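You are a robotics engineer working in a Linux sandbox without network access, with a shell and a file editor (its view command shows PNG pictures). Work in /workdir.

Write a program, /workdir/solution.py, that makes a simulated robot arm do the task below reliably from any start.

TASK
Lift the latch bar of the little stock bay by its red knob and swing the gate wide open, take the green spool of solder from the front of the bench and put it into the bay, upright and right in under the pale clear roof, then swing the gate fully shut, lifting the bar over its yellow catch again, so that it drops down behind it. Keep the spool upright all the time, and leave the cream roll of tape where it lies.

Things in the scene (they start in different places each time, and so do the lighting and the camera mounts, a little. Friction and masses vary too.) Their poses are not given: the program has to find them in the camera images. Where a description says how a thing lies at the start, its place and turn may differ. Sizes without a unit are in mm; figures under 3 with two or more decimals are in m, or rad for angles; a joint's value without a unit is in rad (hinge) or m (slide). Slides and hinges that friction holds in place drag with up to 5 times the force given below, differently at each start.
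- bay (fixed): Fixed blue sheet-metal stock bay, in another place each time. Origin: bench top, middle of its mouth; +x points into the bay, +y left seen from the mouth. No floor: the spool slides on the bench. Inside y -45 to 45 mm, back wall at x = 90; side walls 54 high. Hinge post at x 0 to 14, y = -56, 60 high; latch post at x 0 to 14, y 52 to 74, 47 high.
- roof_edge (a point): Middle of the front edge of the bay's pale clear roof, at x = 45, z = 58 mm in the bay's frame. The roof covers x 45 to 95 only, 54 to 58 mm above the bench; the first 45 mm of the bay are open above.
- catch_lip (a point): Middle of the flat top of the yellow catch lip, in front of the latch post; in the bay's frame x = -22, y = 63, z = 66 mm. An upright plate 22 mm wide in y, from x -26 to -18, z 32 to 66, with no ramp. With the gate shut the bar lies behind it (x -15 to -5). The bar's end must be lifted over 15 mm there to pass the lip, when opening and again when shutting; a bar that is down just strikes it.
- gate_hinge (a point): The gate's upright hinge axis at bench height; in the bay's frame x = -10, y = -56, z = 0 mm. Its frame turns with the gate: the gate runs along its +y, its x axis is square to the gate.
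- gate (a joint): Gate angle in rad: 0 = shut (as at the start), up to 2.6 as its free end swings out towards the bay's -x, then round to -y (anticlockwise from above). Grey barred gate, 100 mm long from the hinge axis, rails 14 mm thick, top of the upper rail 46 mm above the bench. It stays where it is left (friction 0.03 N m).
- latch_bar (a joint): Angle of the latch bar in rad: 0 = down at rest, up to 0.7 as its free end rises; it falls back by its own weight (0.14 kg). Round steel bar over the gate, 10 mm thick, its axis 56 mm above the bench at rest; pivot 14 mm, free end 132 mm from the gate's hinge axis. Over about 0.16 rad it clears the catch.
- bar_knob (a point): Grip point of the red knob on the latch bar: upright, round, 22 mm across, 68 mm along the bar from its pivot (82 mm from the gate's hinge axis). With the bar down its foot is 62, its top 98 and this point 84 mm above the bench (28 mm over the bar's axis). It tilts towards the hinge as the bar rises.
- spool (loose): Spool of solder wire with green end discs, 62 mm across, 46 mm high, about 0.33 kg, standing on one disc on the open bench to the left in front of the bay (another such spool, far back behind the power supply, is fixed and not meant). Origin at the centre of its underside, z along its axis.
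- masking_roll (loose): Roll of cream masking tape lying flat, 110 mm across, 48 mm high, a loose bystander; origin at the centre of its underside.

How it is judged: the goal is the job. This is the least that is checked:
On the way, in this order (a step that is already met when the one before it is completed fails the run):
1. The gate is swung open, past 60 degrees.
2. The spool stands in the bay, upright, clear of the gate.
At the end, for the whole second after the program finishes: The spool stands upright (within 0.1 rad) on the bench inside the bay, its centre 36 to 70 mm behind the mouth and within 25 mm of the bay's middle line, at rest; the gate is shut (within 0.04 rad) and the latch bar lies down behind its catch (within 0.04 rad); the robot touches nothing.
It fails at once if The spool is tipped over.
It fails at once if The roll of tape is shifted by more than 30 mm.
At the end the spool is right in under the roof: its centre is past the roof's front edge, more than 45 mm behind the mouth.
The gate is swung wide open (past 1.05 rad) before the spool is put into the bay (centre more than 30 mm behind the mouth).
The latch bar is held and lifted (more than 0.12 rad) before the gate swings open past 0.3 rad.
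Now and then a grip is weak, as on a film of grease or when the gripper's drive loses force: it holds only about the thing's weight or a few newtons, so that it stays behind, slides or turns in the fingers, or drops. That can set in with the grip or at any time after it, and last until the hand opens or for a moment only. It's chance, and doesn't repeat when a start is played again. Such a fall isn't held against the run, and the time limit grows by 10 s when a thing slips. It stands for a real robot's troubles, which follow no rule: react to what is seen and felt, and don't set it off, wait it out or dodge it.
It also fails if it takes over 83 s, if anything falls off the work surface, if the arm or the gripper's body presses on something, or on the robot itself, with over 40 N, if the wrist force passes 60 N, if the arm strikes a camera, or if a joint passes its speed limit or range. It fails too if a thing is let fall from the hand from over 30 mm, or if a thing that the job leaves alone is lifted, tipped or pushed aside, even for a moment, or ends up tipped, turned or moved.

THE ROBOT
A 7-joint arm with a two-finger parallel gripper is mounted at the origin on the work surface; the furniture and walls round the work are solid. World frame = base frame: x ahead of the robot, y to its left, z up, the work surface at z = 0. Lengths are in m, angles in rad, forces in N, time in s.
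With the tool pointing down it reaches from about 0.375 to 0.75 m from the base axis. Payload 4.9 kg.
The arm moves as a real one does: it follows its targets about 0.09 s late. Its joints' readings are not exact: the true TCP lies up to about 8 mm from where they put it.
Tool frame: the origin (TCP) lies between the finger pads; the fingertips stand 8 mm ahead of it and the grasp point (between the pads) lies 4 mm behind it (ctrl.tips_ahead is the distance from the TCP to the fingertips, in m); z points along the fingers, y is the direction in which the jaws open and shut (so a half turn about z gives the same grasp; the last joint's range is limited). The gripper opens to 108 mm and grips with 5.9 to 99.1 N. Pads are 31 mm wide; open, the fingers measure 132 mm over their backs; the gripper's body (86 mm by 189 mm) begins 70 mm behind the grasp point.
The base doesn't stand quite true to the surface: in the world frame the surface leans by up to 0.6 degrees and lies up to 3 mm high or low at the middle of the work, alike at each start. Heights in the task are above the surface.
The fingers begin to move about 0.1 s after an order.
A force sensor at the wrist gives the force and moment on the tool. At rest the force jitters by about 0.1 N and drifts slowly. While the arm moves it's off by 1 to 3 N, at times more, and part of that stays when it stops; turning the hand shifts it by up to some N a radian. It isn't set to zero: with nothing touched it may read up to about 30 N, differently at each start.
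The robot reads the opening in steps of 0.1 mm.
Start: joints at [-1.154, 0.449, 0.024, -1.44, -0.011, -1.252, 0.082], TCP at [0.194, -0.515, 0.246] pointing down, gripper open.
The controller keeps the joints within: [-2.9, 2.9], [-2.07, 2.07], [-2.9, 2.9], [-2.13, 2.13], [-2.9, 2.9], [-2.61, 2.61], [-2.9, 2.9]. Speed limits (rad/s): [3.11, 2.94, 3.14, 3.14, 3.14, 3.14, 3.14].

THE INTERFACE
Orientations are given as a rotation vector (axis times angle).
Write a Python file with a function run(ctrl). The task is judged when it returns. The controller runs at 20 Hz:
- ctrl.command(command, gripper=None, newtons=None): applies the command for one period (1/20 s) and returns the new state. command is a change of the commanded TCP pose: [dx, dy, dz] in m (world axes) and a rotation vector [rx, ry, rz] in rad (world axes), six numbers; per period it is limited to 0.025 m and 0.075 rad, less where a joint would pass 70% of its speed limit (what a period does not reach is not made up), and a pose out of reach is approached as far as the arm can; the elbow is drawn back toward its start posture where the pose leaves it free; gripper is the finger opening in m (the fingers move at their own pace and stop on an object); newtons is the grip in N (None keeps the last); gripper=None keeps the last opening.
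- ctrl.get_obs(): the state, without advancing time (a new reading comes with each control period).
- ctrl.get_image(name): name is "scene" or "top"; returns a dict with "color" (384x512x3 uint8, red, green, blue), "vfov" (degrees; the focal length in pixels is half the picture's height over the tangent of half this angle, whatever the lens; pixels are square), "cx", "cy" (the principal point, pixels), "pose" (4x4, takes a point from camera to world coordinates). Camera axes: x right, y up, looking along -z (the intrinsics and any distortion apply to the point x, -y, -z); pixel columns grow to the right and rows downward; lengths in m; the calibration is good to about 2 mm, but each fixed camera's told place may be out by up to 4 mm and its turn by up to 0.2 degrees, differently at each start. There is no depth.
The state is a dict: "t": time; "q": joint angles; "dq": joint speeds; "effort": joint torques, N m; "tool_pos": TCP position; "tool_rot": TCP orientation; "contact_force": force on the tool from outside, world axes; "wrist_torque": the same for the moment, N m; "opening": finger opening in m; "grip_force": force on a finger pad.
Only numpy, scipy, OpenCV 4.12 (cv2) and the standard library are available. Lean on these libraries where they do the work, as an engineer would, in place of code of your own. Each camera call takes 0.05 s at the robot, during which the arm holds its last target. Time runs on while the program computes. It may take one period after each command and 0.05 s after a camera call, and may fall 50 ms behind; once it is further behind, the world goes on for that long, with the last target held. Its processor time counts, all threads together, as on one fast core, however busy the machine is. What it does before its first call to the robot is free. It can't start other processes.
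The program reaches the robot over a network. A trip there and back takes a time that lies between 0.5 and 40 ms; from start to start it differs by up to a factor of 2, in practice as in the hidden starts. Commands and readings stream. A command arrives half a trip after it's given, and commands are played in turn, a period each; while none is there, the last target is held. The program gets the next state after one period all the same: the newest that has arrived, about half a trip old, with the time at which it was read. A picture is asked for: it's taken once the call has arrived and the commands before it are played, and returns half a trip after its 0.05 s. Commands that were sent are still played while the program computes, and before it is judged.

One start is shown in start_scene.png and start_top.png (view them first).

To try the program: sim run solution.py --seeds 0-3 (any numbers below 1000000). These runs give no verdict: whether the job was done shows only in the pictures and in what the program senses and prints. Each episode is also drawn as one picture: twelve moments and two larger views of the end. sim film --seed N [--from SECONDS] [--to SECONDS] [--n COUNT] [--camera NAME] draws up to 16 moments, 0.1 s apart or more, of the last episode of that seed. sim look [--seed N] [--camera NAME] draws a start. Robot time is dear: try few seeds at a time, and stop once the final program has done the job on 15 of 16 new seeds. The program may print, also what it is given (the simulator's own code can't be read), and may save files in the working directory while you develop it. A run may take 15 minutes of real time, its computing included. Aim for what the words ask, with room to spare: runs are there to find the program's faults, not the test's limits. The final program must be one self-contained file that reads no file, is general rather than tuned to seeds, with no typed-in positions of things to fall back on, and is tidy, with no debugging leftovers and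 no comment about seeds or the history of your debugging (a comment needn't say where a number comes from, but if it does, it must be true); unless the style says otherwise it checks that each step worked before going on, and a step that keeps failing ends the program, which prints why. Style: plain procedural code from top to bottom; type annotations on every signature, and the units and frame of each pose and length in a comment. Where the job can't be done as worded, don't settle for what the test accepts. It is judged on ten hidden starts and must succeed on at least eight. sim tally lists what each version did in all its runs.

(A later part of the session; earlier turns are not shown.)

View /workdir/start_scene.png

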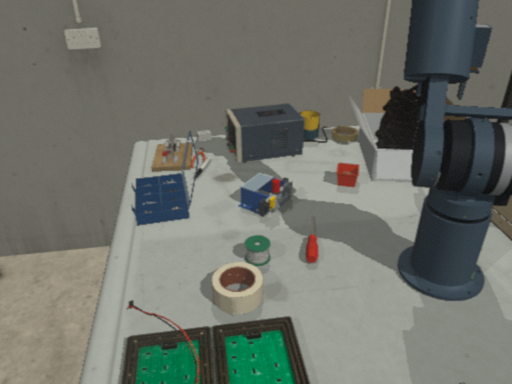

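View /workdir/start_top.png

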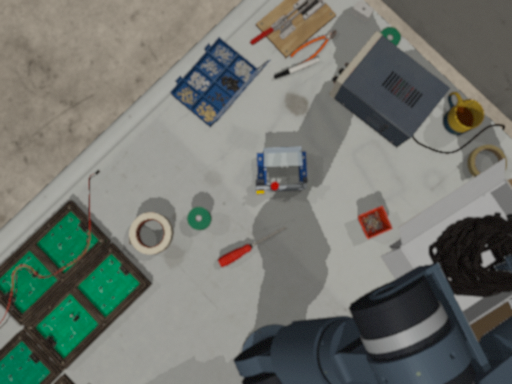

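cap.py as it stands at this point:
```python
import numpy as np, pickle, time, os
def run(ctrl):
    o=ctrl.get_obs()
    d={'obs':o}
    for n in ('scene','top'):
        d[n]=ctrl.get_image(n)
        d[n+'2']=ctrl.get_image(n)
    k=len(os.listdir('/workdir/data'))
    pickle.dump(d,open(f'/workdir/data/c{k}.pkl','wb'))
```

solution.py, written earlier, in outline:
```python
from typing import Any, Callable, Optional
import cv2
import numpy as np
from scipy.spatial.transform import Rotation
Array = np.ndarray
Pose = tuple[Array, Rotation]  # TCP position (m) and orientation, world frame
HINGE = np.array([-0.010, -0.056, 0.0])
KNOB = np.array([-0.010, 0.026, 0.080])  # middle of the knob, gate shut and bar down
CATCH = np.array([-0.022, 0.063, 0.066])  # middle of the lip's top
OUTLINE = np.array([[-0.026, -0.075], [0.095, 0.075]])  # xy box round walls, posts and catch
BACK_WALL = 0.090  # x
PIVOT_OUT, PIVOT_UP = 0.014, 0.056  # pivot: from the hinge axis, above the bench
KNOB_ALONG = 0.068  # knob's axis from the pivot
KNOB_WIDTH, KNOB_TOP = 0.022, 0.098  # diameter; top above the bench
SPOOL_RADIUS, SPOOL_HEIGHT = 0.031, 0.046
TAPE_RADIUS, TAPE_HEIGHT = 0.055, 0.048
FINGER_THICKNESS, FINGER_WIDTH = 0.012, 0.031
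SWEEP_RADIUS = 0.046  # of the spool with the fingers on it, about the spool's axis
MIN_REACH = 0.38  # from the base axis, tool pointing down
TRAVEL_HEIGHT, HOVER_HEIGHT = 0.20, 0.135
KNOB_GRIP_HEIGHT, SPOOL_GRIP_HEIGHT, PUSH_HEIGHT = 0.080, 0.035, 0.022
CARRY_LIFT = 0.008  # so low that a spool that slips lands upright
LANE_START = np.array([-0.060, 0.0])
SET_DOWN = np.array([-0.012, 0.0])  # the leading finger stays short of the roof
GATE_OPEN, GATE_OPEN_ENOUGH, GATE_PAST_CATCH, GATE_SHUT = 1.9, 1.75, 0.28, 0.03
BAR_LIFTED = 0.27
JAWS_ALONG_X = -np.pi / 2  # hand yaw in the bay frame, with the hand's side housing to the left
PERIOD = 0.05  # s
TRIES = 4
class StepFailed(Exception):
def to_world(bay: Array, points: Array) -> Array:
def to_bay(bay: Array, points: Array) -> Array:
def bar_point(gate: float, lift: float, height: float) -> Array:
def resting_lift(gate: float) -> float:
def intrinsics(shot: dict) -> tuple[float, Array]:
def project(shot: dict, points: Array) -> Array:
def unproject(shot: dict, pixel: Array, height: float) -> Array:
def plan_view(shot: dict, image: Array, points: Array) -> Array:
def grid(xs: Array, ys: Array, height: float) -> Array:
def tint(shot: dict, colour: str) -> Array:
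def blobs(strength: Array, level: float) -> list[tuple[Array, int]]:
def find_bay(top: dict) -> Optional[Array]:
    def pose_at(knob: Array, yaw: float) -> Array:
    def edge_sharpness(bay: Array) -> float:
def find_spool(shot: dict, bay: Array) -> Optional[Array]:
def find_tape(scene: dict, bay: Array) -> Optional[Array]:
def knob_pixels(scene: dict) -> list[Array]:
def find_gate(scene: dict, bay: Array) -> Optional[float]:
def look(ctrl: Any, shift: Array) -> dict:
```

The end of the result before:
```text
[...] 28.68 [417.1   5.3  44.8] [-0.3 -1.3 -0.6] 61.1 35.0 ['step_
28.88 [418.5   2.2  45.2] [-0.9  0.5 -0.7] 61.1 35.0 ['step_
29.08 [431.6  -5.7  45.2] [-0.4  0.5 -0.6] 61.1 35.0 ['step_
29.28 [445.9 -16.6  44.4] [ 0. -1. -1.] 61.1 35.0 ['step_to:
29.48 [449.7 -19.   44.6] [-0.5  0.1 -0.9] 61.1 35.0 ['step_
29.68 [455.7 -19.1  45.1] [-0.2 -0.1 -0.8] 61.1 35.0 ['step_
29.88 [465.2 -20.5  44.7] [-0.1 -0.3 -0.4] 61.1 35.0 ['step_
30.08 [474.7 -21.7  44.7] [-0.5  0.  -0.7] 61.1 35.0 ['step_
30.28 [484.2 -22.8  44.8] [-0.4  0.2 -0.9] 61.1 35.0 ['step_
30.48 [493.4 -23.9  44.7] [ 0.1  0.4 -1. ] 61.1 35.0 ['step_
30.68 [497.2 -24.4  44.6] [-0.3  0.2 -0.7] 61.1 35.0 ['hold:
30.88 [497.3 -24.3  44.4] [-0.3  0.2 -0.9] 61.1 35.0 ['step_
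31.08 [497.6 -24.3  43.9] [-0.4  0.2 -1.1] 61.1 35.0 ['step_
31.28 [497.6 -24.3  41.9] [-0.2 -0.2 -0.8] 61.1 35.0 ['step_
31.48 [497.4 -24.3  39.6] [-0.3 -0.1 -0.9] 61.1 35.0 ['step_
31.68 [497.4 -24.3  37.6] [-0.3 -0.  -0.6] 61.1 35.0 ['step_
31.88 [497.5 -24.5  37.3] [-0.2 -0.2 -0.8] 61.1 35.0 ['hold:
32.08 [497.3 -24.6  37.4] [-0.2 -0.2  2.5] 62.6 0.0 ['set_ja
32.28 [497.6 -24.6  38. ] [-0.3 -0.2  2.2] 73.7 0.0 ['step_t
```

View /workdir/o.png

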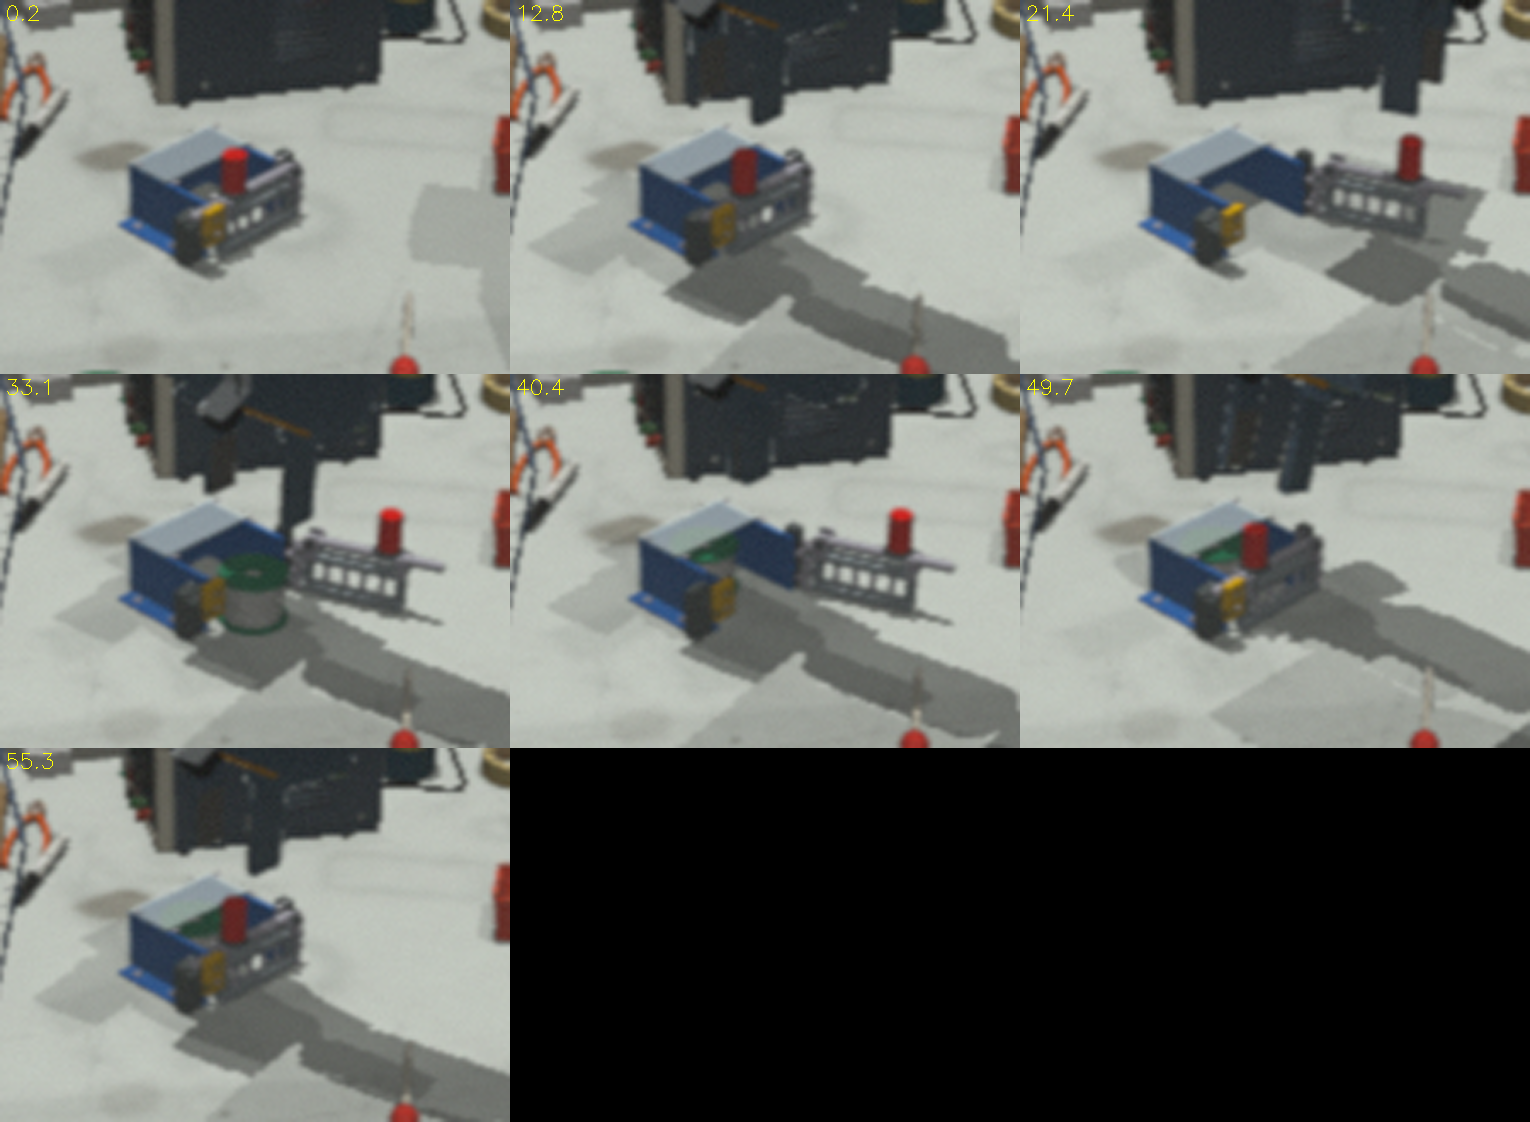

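```bash
cd /workdir; cat > t2.py <<'E'
import pickle
from solution import *
np.set_printoptions(precision=1,suppress=True,linewidth=200)
for k in range(12):
    d=pickle.load(open(f'data/c{k}.pkl','rb'))
    class C:
        def get_image(s,n): return d[n]
    bay,sh,s,t=survey(C()); print(k,(find_spool(look(C(),sh),bay)[:2]-s)*1e3, to_world(bay,np.append(s,0))*1e3, round(choose_grip_yaw(s,t,.086),2), choose_via(bay,s,t)*1e3, s*1e3)
d=pickle.load(open('data/c0.pkl','rb'))
a=cv2.resize(d['top']['color'][30:150,170:290],None,fx=6,fy=6,interpolation=2);b=cv2.resize(d['scene']['color'][115:235,110:230],None,fx=6,fy=6,interpolation=2)
cv2.imwrite('o.png',np.hstack([a,b])[:,:,::-1])
E
python3 t2.py
```

View /workdir/o.png

```text
0 [-3.5  3.9] [446.2 290.1   0. ] -0.61 [-100.    20.3] [-90.9 304.5]
1 [-0.1 -0.3] [424.   77.6   0. ] -1.57 [-105.    50.5] [-46.5 151.6]
2 [-1.7  5. ] [489.9 292.2   0. ] -1.57 [-100.    16.7] [-97.2 250.8]
3 [-0.8  3.5] [533.5 105.2   0. ] -1.57 [-140.    60.4] [-36.2 151.1]
4 [-2.  3.] [396.1 155.4   0. ] -1.57 [-95.   43.3] [-84.1 162.5]
5 [-3.  5.] [420.2 267.3   0. ] -1.4 [-95.   18.3] [-117.8  274.8]
6 [2.2 2. ] [547.1  64.5   0. ] -1.57 [-110.    30.9] [-85.7 115.7]
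7 [-3.   6.1] [450.9 308.5   0. ] -2.62 [-105.    19.7] [-60.  294.9]
8 [-0.7  4.1] [534.  150.7   0. ] -1.57 [-110.    39.3] [-59.  196.7]
9 [-1.  4.] [451.4  98.    0. ] -1.57 [-95.   12.6] [-111.3  188.7]
10 [0.3 3.2] [461.9 195.4   0. ] -1.4 [-95.   15.7] [-121.8  235.2]
11 [-1.   2.9] [429.3 141.    0. ] -1.57 [-85.   13.9] [-173.3  208.4]
```

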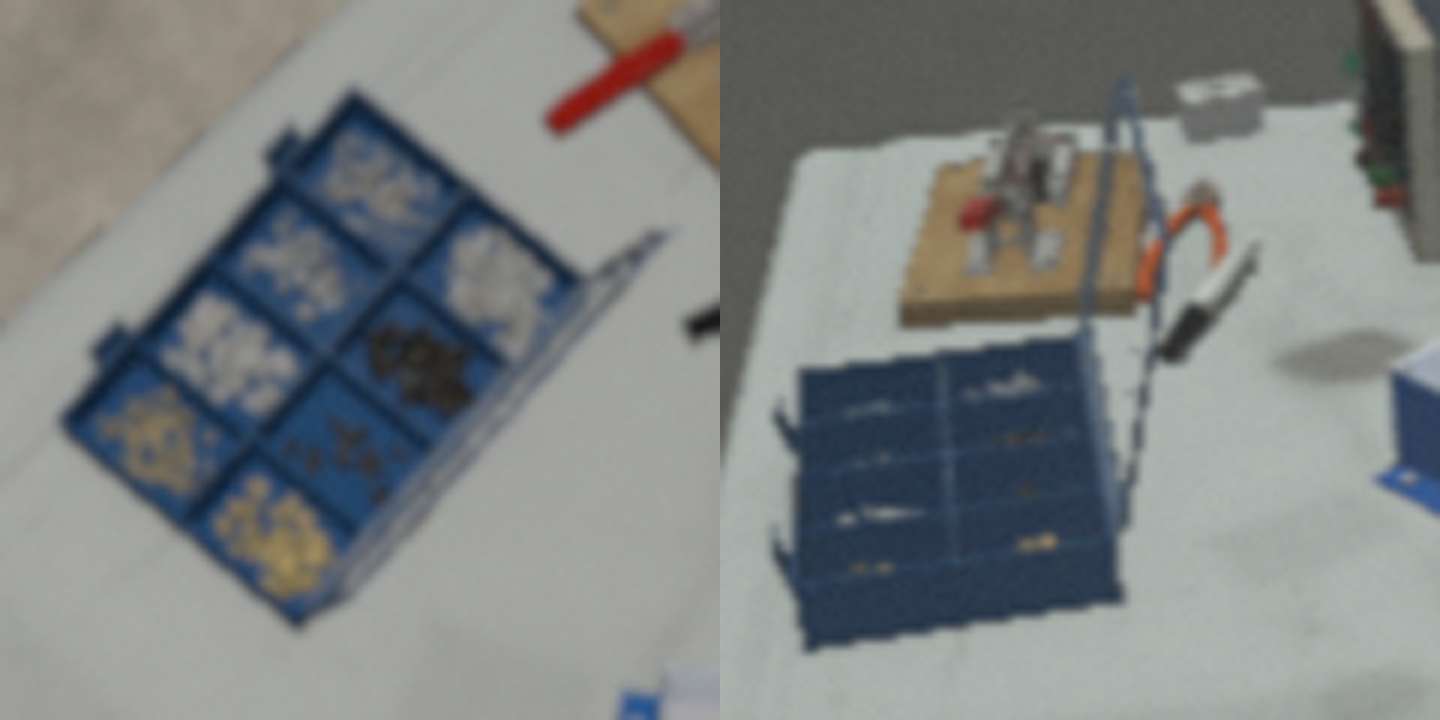

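```bash
cd /workdir; sim run cap.py --seeds 12-35 | grep -c ran; cat > t3.py <<'E'
import pickle,glob
from solution import *
np.set_printoptions(precision=1,suppress=True,linewidth=200)
d=pickle.load(open('data/c0.pkl','rb'))
for a,b in(((280.3,68.2),(177,127)),((227,129.2),(183,150.5)),((266,76),(171,171)),((219.5,133),(175.5,204.5))):
    z=min(np.arange(0,.3,.001),key=lambda z:np.linalg.norm(unproject(d['top'],np.array(a),z)-unproject(d['scene'],np.array(b),z)))
    print(unproject(d['top'],np.array(a),z)*1e3,unproject(d['scene'],np.array(b),z)*1e3)
for k in range(len(glob.glob('data/*'))):
    d=pickle.load(open(f'data/c{k}.pkl','rb'))
    class C:
        def get_image(s,n): return d[n]
    bay,sh,s,t=survey(C()); S=to_world(bay,np.append(s,0))*1e3
    print(k,bay[:2]*1e3,round(np.degrees(bay[3])),'u',round(bay[:2].sum()*1e3),'corner',round(to_world(bay,np.array([.111,.043,0]))[:2].sum()*1e3),'spool',S[:2],round(S.sum()),s*1e3,'tape',round(np.linalg.norm(s-t)*1e3),(find_spool(look(C(),sh),bay)[:2]-s)*1e3,find_gate(look(C(),sh),bay))
E
python3 t3.py
```

```text
24
[756.1  20.7 172. ] [749.   13.7 172. ]
[599.7 148.6 189. ] [595.6 145.9 189. ]
[784.3  50.9  29. ] [772.2  39.2  29. ]
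[625.  175.7  31. ] [621.1 172.3  31. ]
0 [499.8 -23.1] -7 u 477 corner 621 spool [446.2 290.1] 736 [-90.9 304.5] tape 117 [-3.5  3.9] 0.0
1 [491.6 -65.9] 8 u 426 corner 588 spool [424.   77.6] 502 [-46.5 151.6] tape 228 [-0.1 -0.3] 0.0
2 [561.1  32.8] -6 u 594 corner 740 spool [489.9 292.2] 782 [-97.2 250.8] tape 154 [-1.7  5. ] 0.0
3 [574.6 -44.6] 2 u 530 corner 686 spool [533.5 105.2] 639 [-36.2 151.1] tape 252 [-0.8  3.5] 0.0
4 [474.3 -10. ] -2 u 464 corner 616 spool [396.1 155.4] 552 [-84.1 162.5] tape 185 [-2.  3.] 0.0
5 [505.5 -19.3] -7 u 486 corner 631 spool [420.2 267.3] 688 [-117.8  274.8] tape 117 [-3.  5.] 0.0
6 [633.6 -50.6] 0 u 583 corner 737 spool [547.1  64.5] 612 [-85.7 115.7] tape 249 [2.2 2. ] 0.0
7 [492.   10.3] -4 u 502 corner 652 spool [450.9 308.5] 759 [-60.  294.9] tape 114 [-3.   6.1] 0.0
8 [612.4 -39.1] 6 u 573 corner 733 spool [534.  150.7] 685 [-59.  196.7] tape 273 [-0.7  4.1] 0.0
9 [581.6 -78.2] 6 u 503 corner 664 spool [451.4  98. ] 549 [-111.3  188.7] tape 209 [-1.  4.] 0.0
10 [555.5 -52.4] -7 u 503 corner 648 spool [461.9 195.4] 657 [-121.8  235.2] tape 123 [0.3 3.2] 0.0
11 [589.3 -77.8] -4 u 511 corner 661 spool [429.3 141. ] 570 [-173.3  208.4] tape 176 [-1.   2.9] 0.0
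12 [528.5 -15.8] 7 u 513 corner 674 spool [457.5 108.3] 566 [-54.2 132.2] tape 256 [1.1 1.6] 0.0
Traceback (most recent call last):
  File "/workdir/t3.py", line 12, in <module>
    bay,sh,s,t=survey(C()); S=to_world(bay,np.append(s,0))*1e3
               ~~~~~~^^^^^
  File "/workdir/solution.py", line 252, in survey
    raise StepFailed(f"the cameras do not show the {missing}")
solution.StepFailed: the cameras do not show the knob
```

```bash
cd /workdir; cat > t3.py <<'E'
import pickle,glob
from solution import *
np.set_printoptions(precision=1,suppress=True,linewidth=200)
bad=[]
for k in range(12,len(glob.glob('data/*'))):
    d=pickle.load(open(f'data/c{k}.pkl','rb'))
    class C:
        def get_image(s,n): return d[n]
    try: bay,sh,s,t=survey(C())
    except StepFailed as e:
        print(k,e,blobs(tint(d['scene'],'red'),.3)); bad.append(np.hstack([d['top']['color'],d['scene']['color'],cv2.resize(d['scene']['color'][140:204,200:285],None,fx=6,fy=6)])); continue
    S=to_world(bay,np.append(s,0))*1e3
    print(k,bay[:2]*1e3,round(np.degrees(bay[3])),'u',round(bay[:2].sum()*1e3),'corner',round(to_world(bay,np.array([.111,.043,0]))[:2].sum()*1e3),'spool',S[:2],round(S.sum()),s*1e3,'tape',round(np.linalg.norm(s-t)*1e3),(find_spool(look(C(),sh),bay)[:2]-s)*1e3,find_gate(look(C(),sh),bay))
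if bad: cv2.imwrite('o.png',np.vstack(bad)[:,:,::-1])
E
python3 t3.py
```

View /workdir/o.png

```text
12 [528.5 -15.8] 7 u 513 corner 674 spool [457.5 108.3] 566 [-54.2 132.2] tape 256 [1.1 1.6] 0.0
13 the cameras do not show the knob [(array([152.2, 149.6]), 28), (array([220.6, 147.2]), 13), (array([189.9, 151.1]), 20), (array([180.1, 158.3]), 26), (array([335.3, 169.5]), 395), (array([232.2, 165.4]), 27), (array([299.2, 246.6]), 259), (array([213.9, 274. ]), 416), (array([118.4, 305.5]), 19), (array([133.2, 311.8]), 15), (array([142.4, 314. ]), 13), (array([172.1, 333.5]), 52)]
14 [604.  -26.7] -6 u 577 corner 723 spool [544.7 116.3] 661 [-74.5 135.7] tape 261 [2.3 1.3] 0.0
15 [519.9  -7.8] -2 u 512 corner 664 spool [403.6 199.9] 603 [-123.6  203.5] tape 129 [-2.1  4.8] 0.0
16 [543.6  46.9] -1 u 590 corner 743 spool [419.4 173.9] 593 [-126.4  124.9] tape 149 [-0.1  2.8] 0.0
17 [547.4 -98.6] -5 u 449 corner 596 spool [467.4 168.3] 636 [-104.9  258.2] tape 192 [-1.4  3.2] 0.0
18 [614.4  -8.8] -6 u 606 corner 752 spool [501.  192.3] 693 [-132.2  189.3] tape 159 [0.1 3.7] 0.0
19 [518.8 -40.9] -1 u 478 corner 631 spool [428.8  75.7] 504 [-92.1 114.9] tape 253 [-0.   2.9] 0.0
20 [582.4 -42.9] 1 u 540 corner 694 spool [514.5 206.1] 721 [-65.2 249.8] tape 164 [1.4 2.6] 0.0
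21 [622.2 -50. ] -6 u 572 corner 719 spool [506.8 136.2] 643 [-133.1  173.9] tape 224 [1.  1.7] 0.0
22 [536.7  11.9] 3 u 549 corner 706 spool [427.2 102.4] 530 [-105.    95.6] tape 218 [-3.1  4.3] 0.0
23 [614.5 -28.6] -5 u 586 corner 733 spool [433.  196.3] 629 [-200.2  208.4] tape 142 [-2.2  3.3] 0.0
24 [ 522.9 -126.8] -1 u 396 corner 549 spool [473.1  65.9] 539 [-52.2 192.1] tape 293 [-2.8  3.5] 0.0
25 [619.7 -20.3] 5 u 599 corner 759 spool [476.3 252.8] 729 [-119.7  284.3] tape 135 [-0.6  4.6] 0.0
26 [460.5 -43.6] -1 u 417 corner 570 spool [425.6 165. ] 591 [-37.2 208.1] tape 160 [0.8 2.4] 0.0
27 [603.5  -8. ] -2 u 596 corner 748 spool [536.3 128.4] 665 [-70.7 134.5] tape 254 [0.3 3.3] 0.0
28 [536.9 -86.9] -7 u 450 corner 595 spool [476.4 152.3] 629 [-87.3 230.8] tape 196 [-0.9  3.1] 0.0
29 [580.3 -12.5] 2 u 568 corner 724 spool [524.6 214.4] 739 [-46.9 228.8] tape 232 [0.7 4.4] 0.0
30 [551.7 -10. ] -2 u 542 corner 693 spool [485.3 244.3] 730 [-75.4 251.8] tape 163 [1.3 3.3] 0.0
31 [503.6 -31.6] 0 u 472 corner 626 spool [467.6 166.9] 635 [-36.7 198.5] tape 161 [-3.8  5.4] 0.0
32 [516.9 -12.4] -2 u 504 corner 655 spool [472.8 183.5] 656 [-52.5 193.9] tape 153 [-1.5  2.4] 0.0
33 [623.4 -48. ] -2 u 575 corner 727 spool [526.5  41.4] 568 [-100.3   85.5] tape 299 [0.5 2.3] 0.0
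34 [546.5 -35.7] 8 u 511 corner 673 spool [509.2 211.7] 721 [ -2.8 250.2] tape 170 [-1.   2.4] 0.0
35 [583.2 -53.4] 3 u 530 corner 687 spool [542.8  88.7] 632 [-34.1 143.7] tape 290 [-1.2  3. ] 0.0
```

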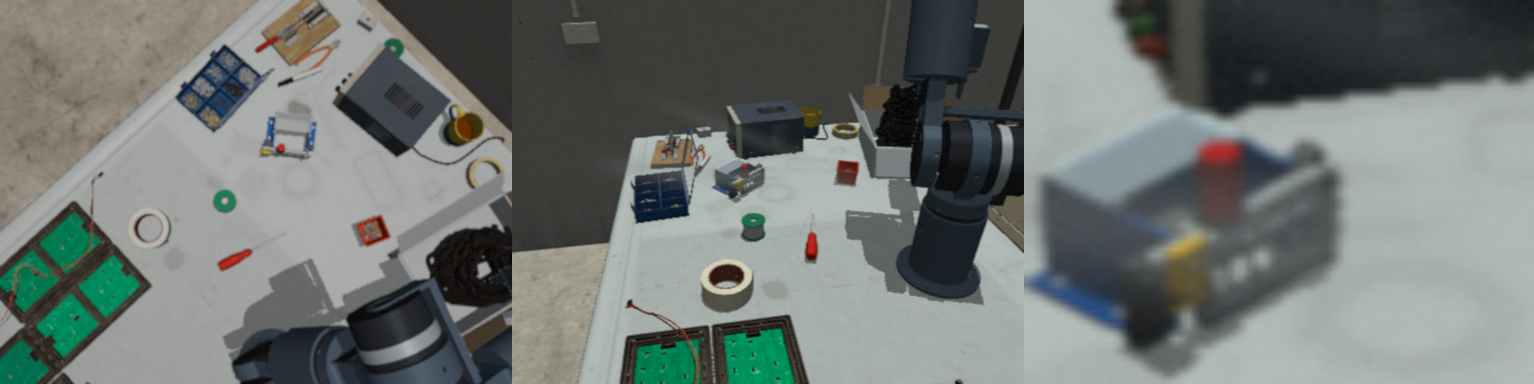

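```bash
cd /workdir; cat > t4.py <<'E'
import pickle,itertools
from solution import *
g=pickle.load(open('g.pkl','rb'));T=[]
for o,s,t in g[1:]:
    p,r=measured_pose(o); im=cv2.resize(s['color'],None,fx=4,fy=4,interpolation=2); im=np.clip(im*1.7,0,255).astype('u1')
    for hx,col in((.043,(255,0,0)),(.027,(255,255,0))):
        V=np.array(list(itertools.product((-hx,hx),(-.0945,.0945),(-.074,-.19))))
        U=(project(s,p+r.apply(V))+.5)*4
        for i,j in itertools.combinations(range(8),2):
            if (V[i]!=V[j]).sum()==1: cv2.line(im,tuple(U[i].astype(int)),tuple(U[j].astype(int)),col,1)
    c=(project(s,p+[0,0,.09])*4).astype(int); T.append(im[c[1]-300:c[1]+320,c[0]-300:c[0]+300])
cv2.imwrite('o.png',np.hstack(T)[:,:,::-1])
ds=[pickle.load(open(f'data/c{k}.pkl','rb')) for k in range(12,36)]
for n,sl in(('top',np.s_[90:290,120:370]),('scene',np.s_[120:320,140:390])):
    cv2.imwrite(f'all_{n}.png',np.vstack([np.hstack([d[n]['color'][sl] for d in ds[r*6:r*6+6]]) for r in range(4)])[:,:,::-1])
cv2.imwrite('all.png',np.vstack([cv2.imread('all_top.png'),cv2.imread('all_scene.png')]))
E
python3 t4.py
```

View /workdir/o.png

View /workdir/all.png

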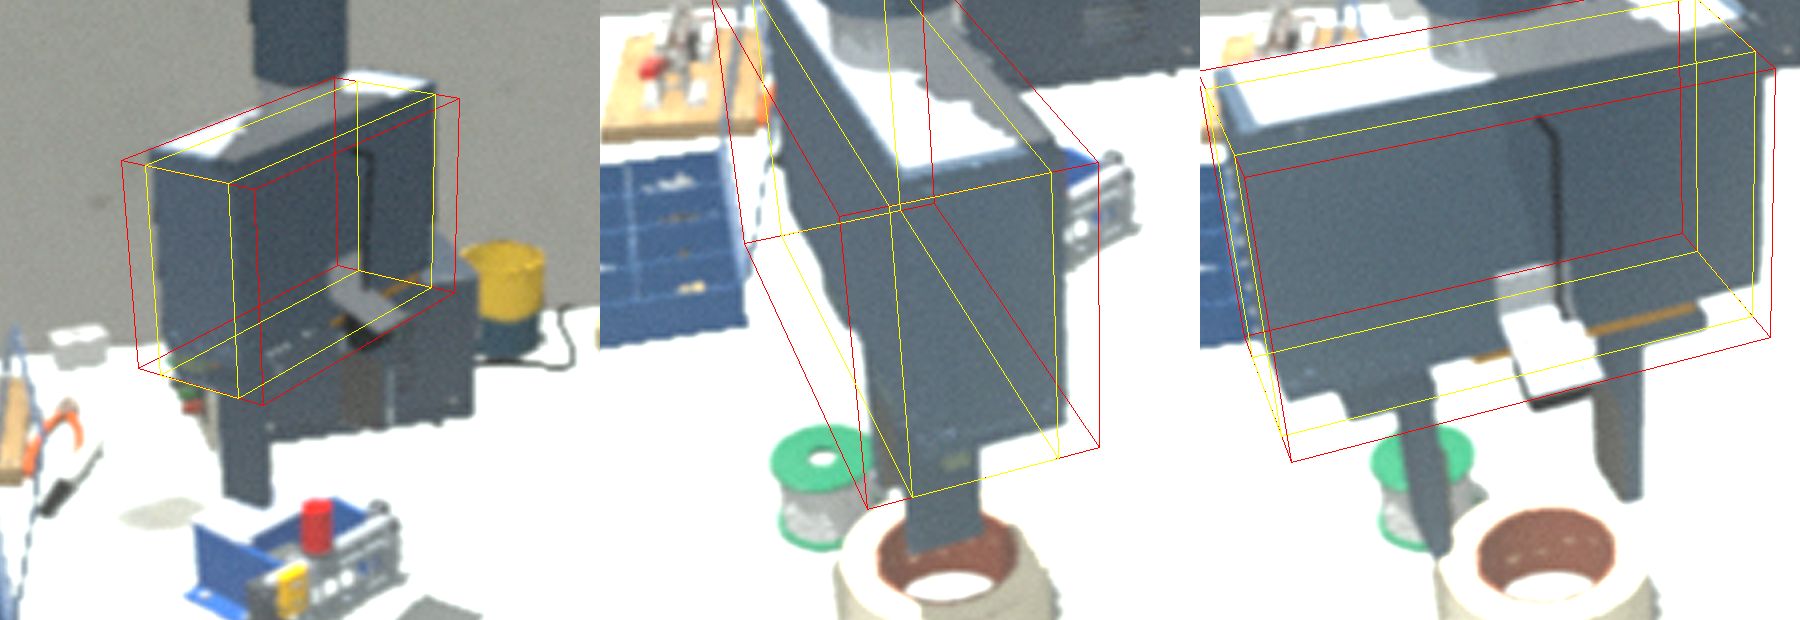

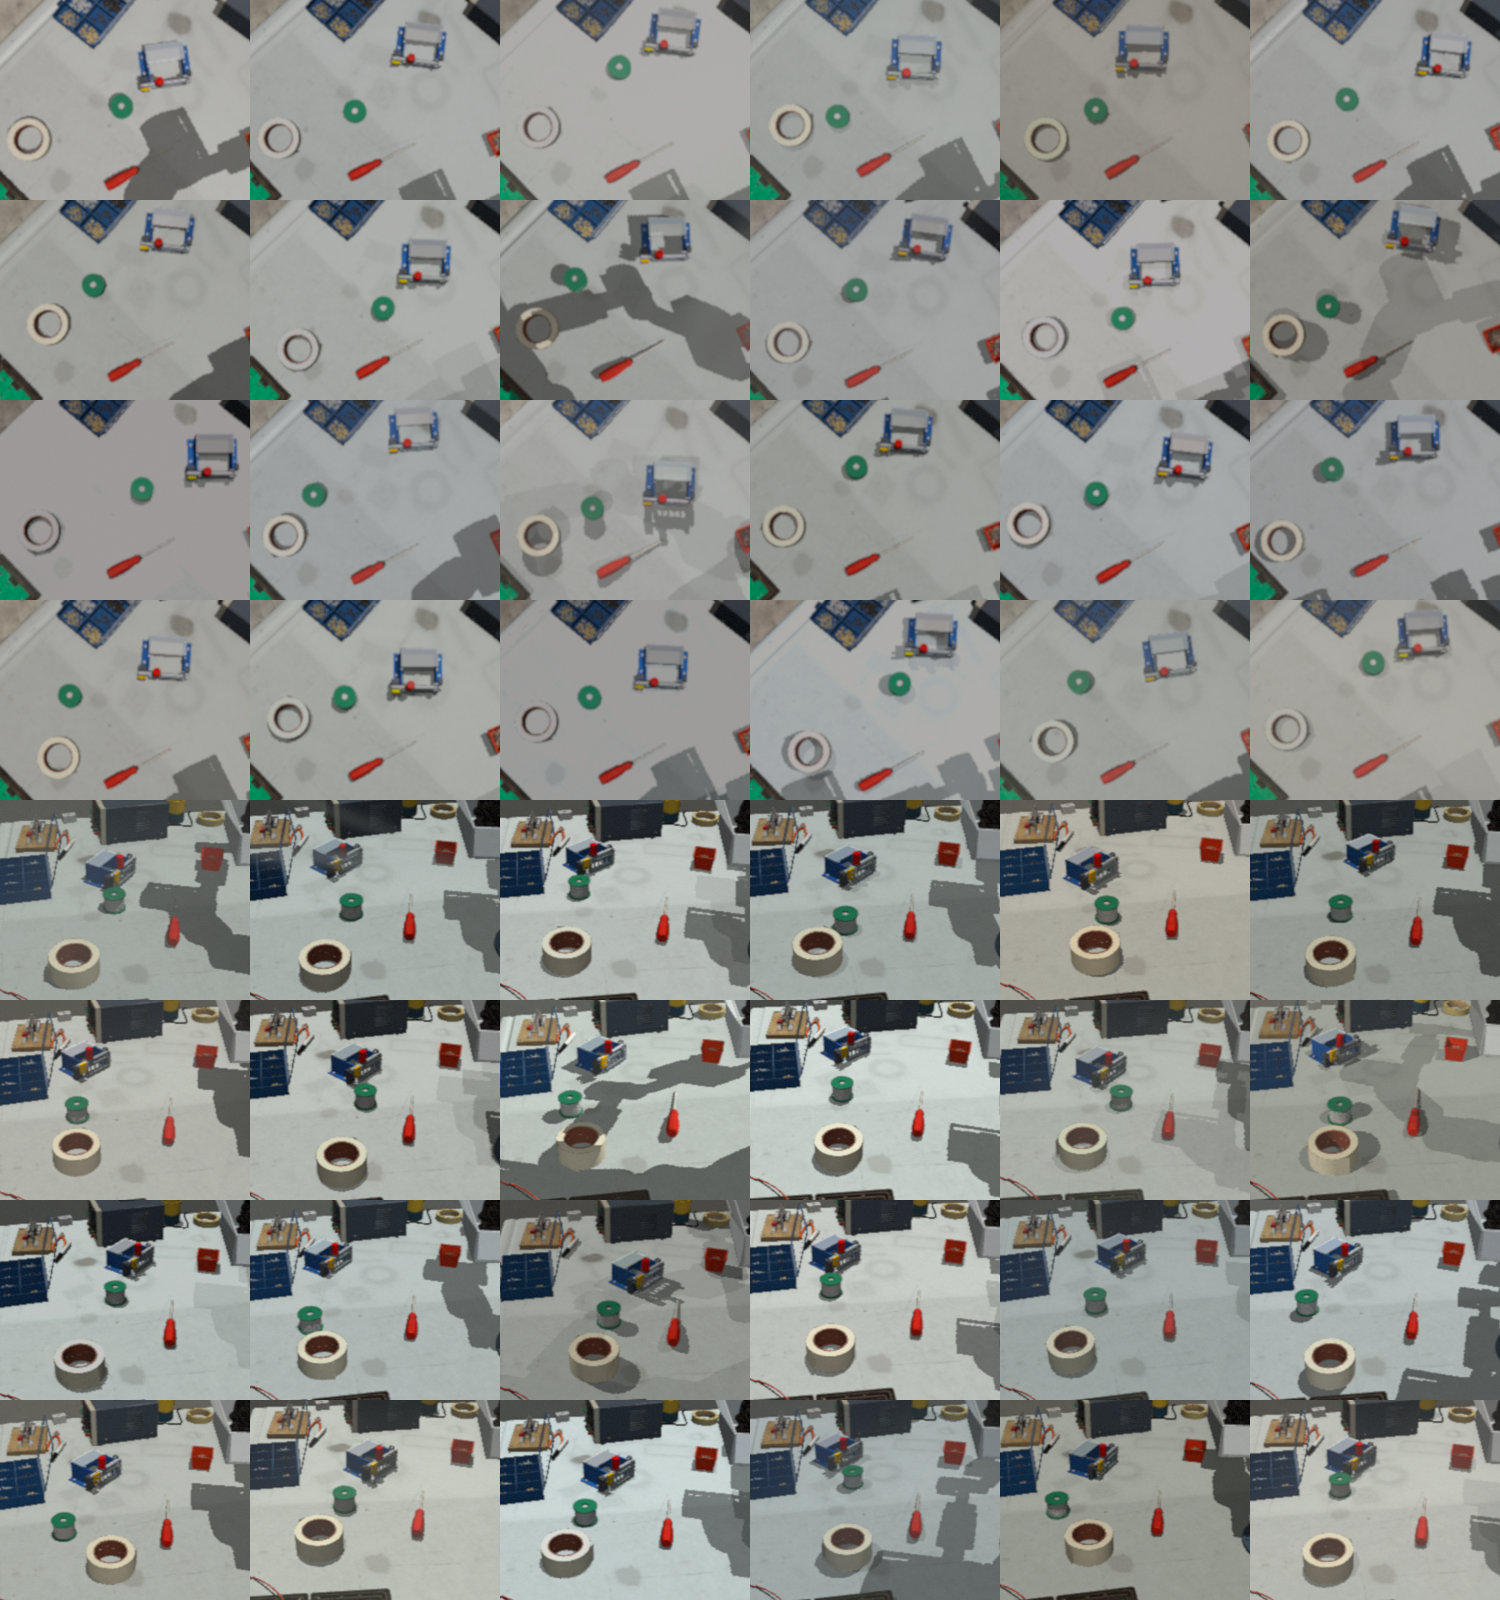

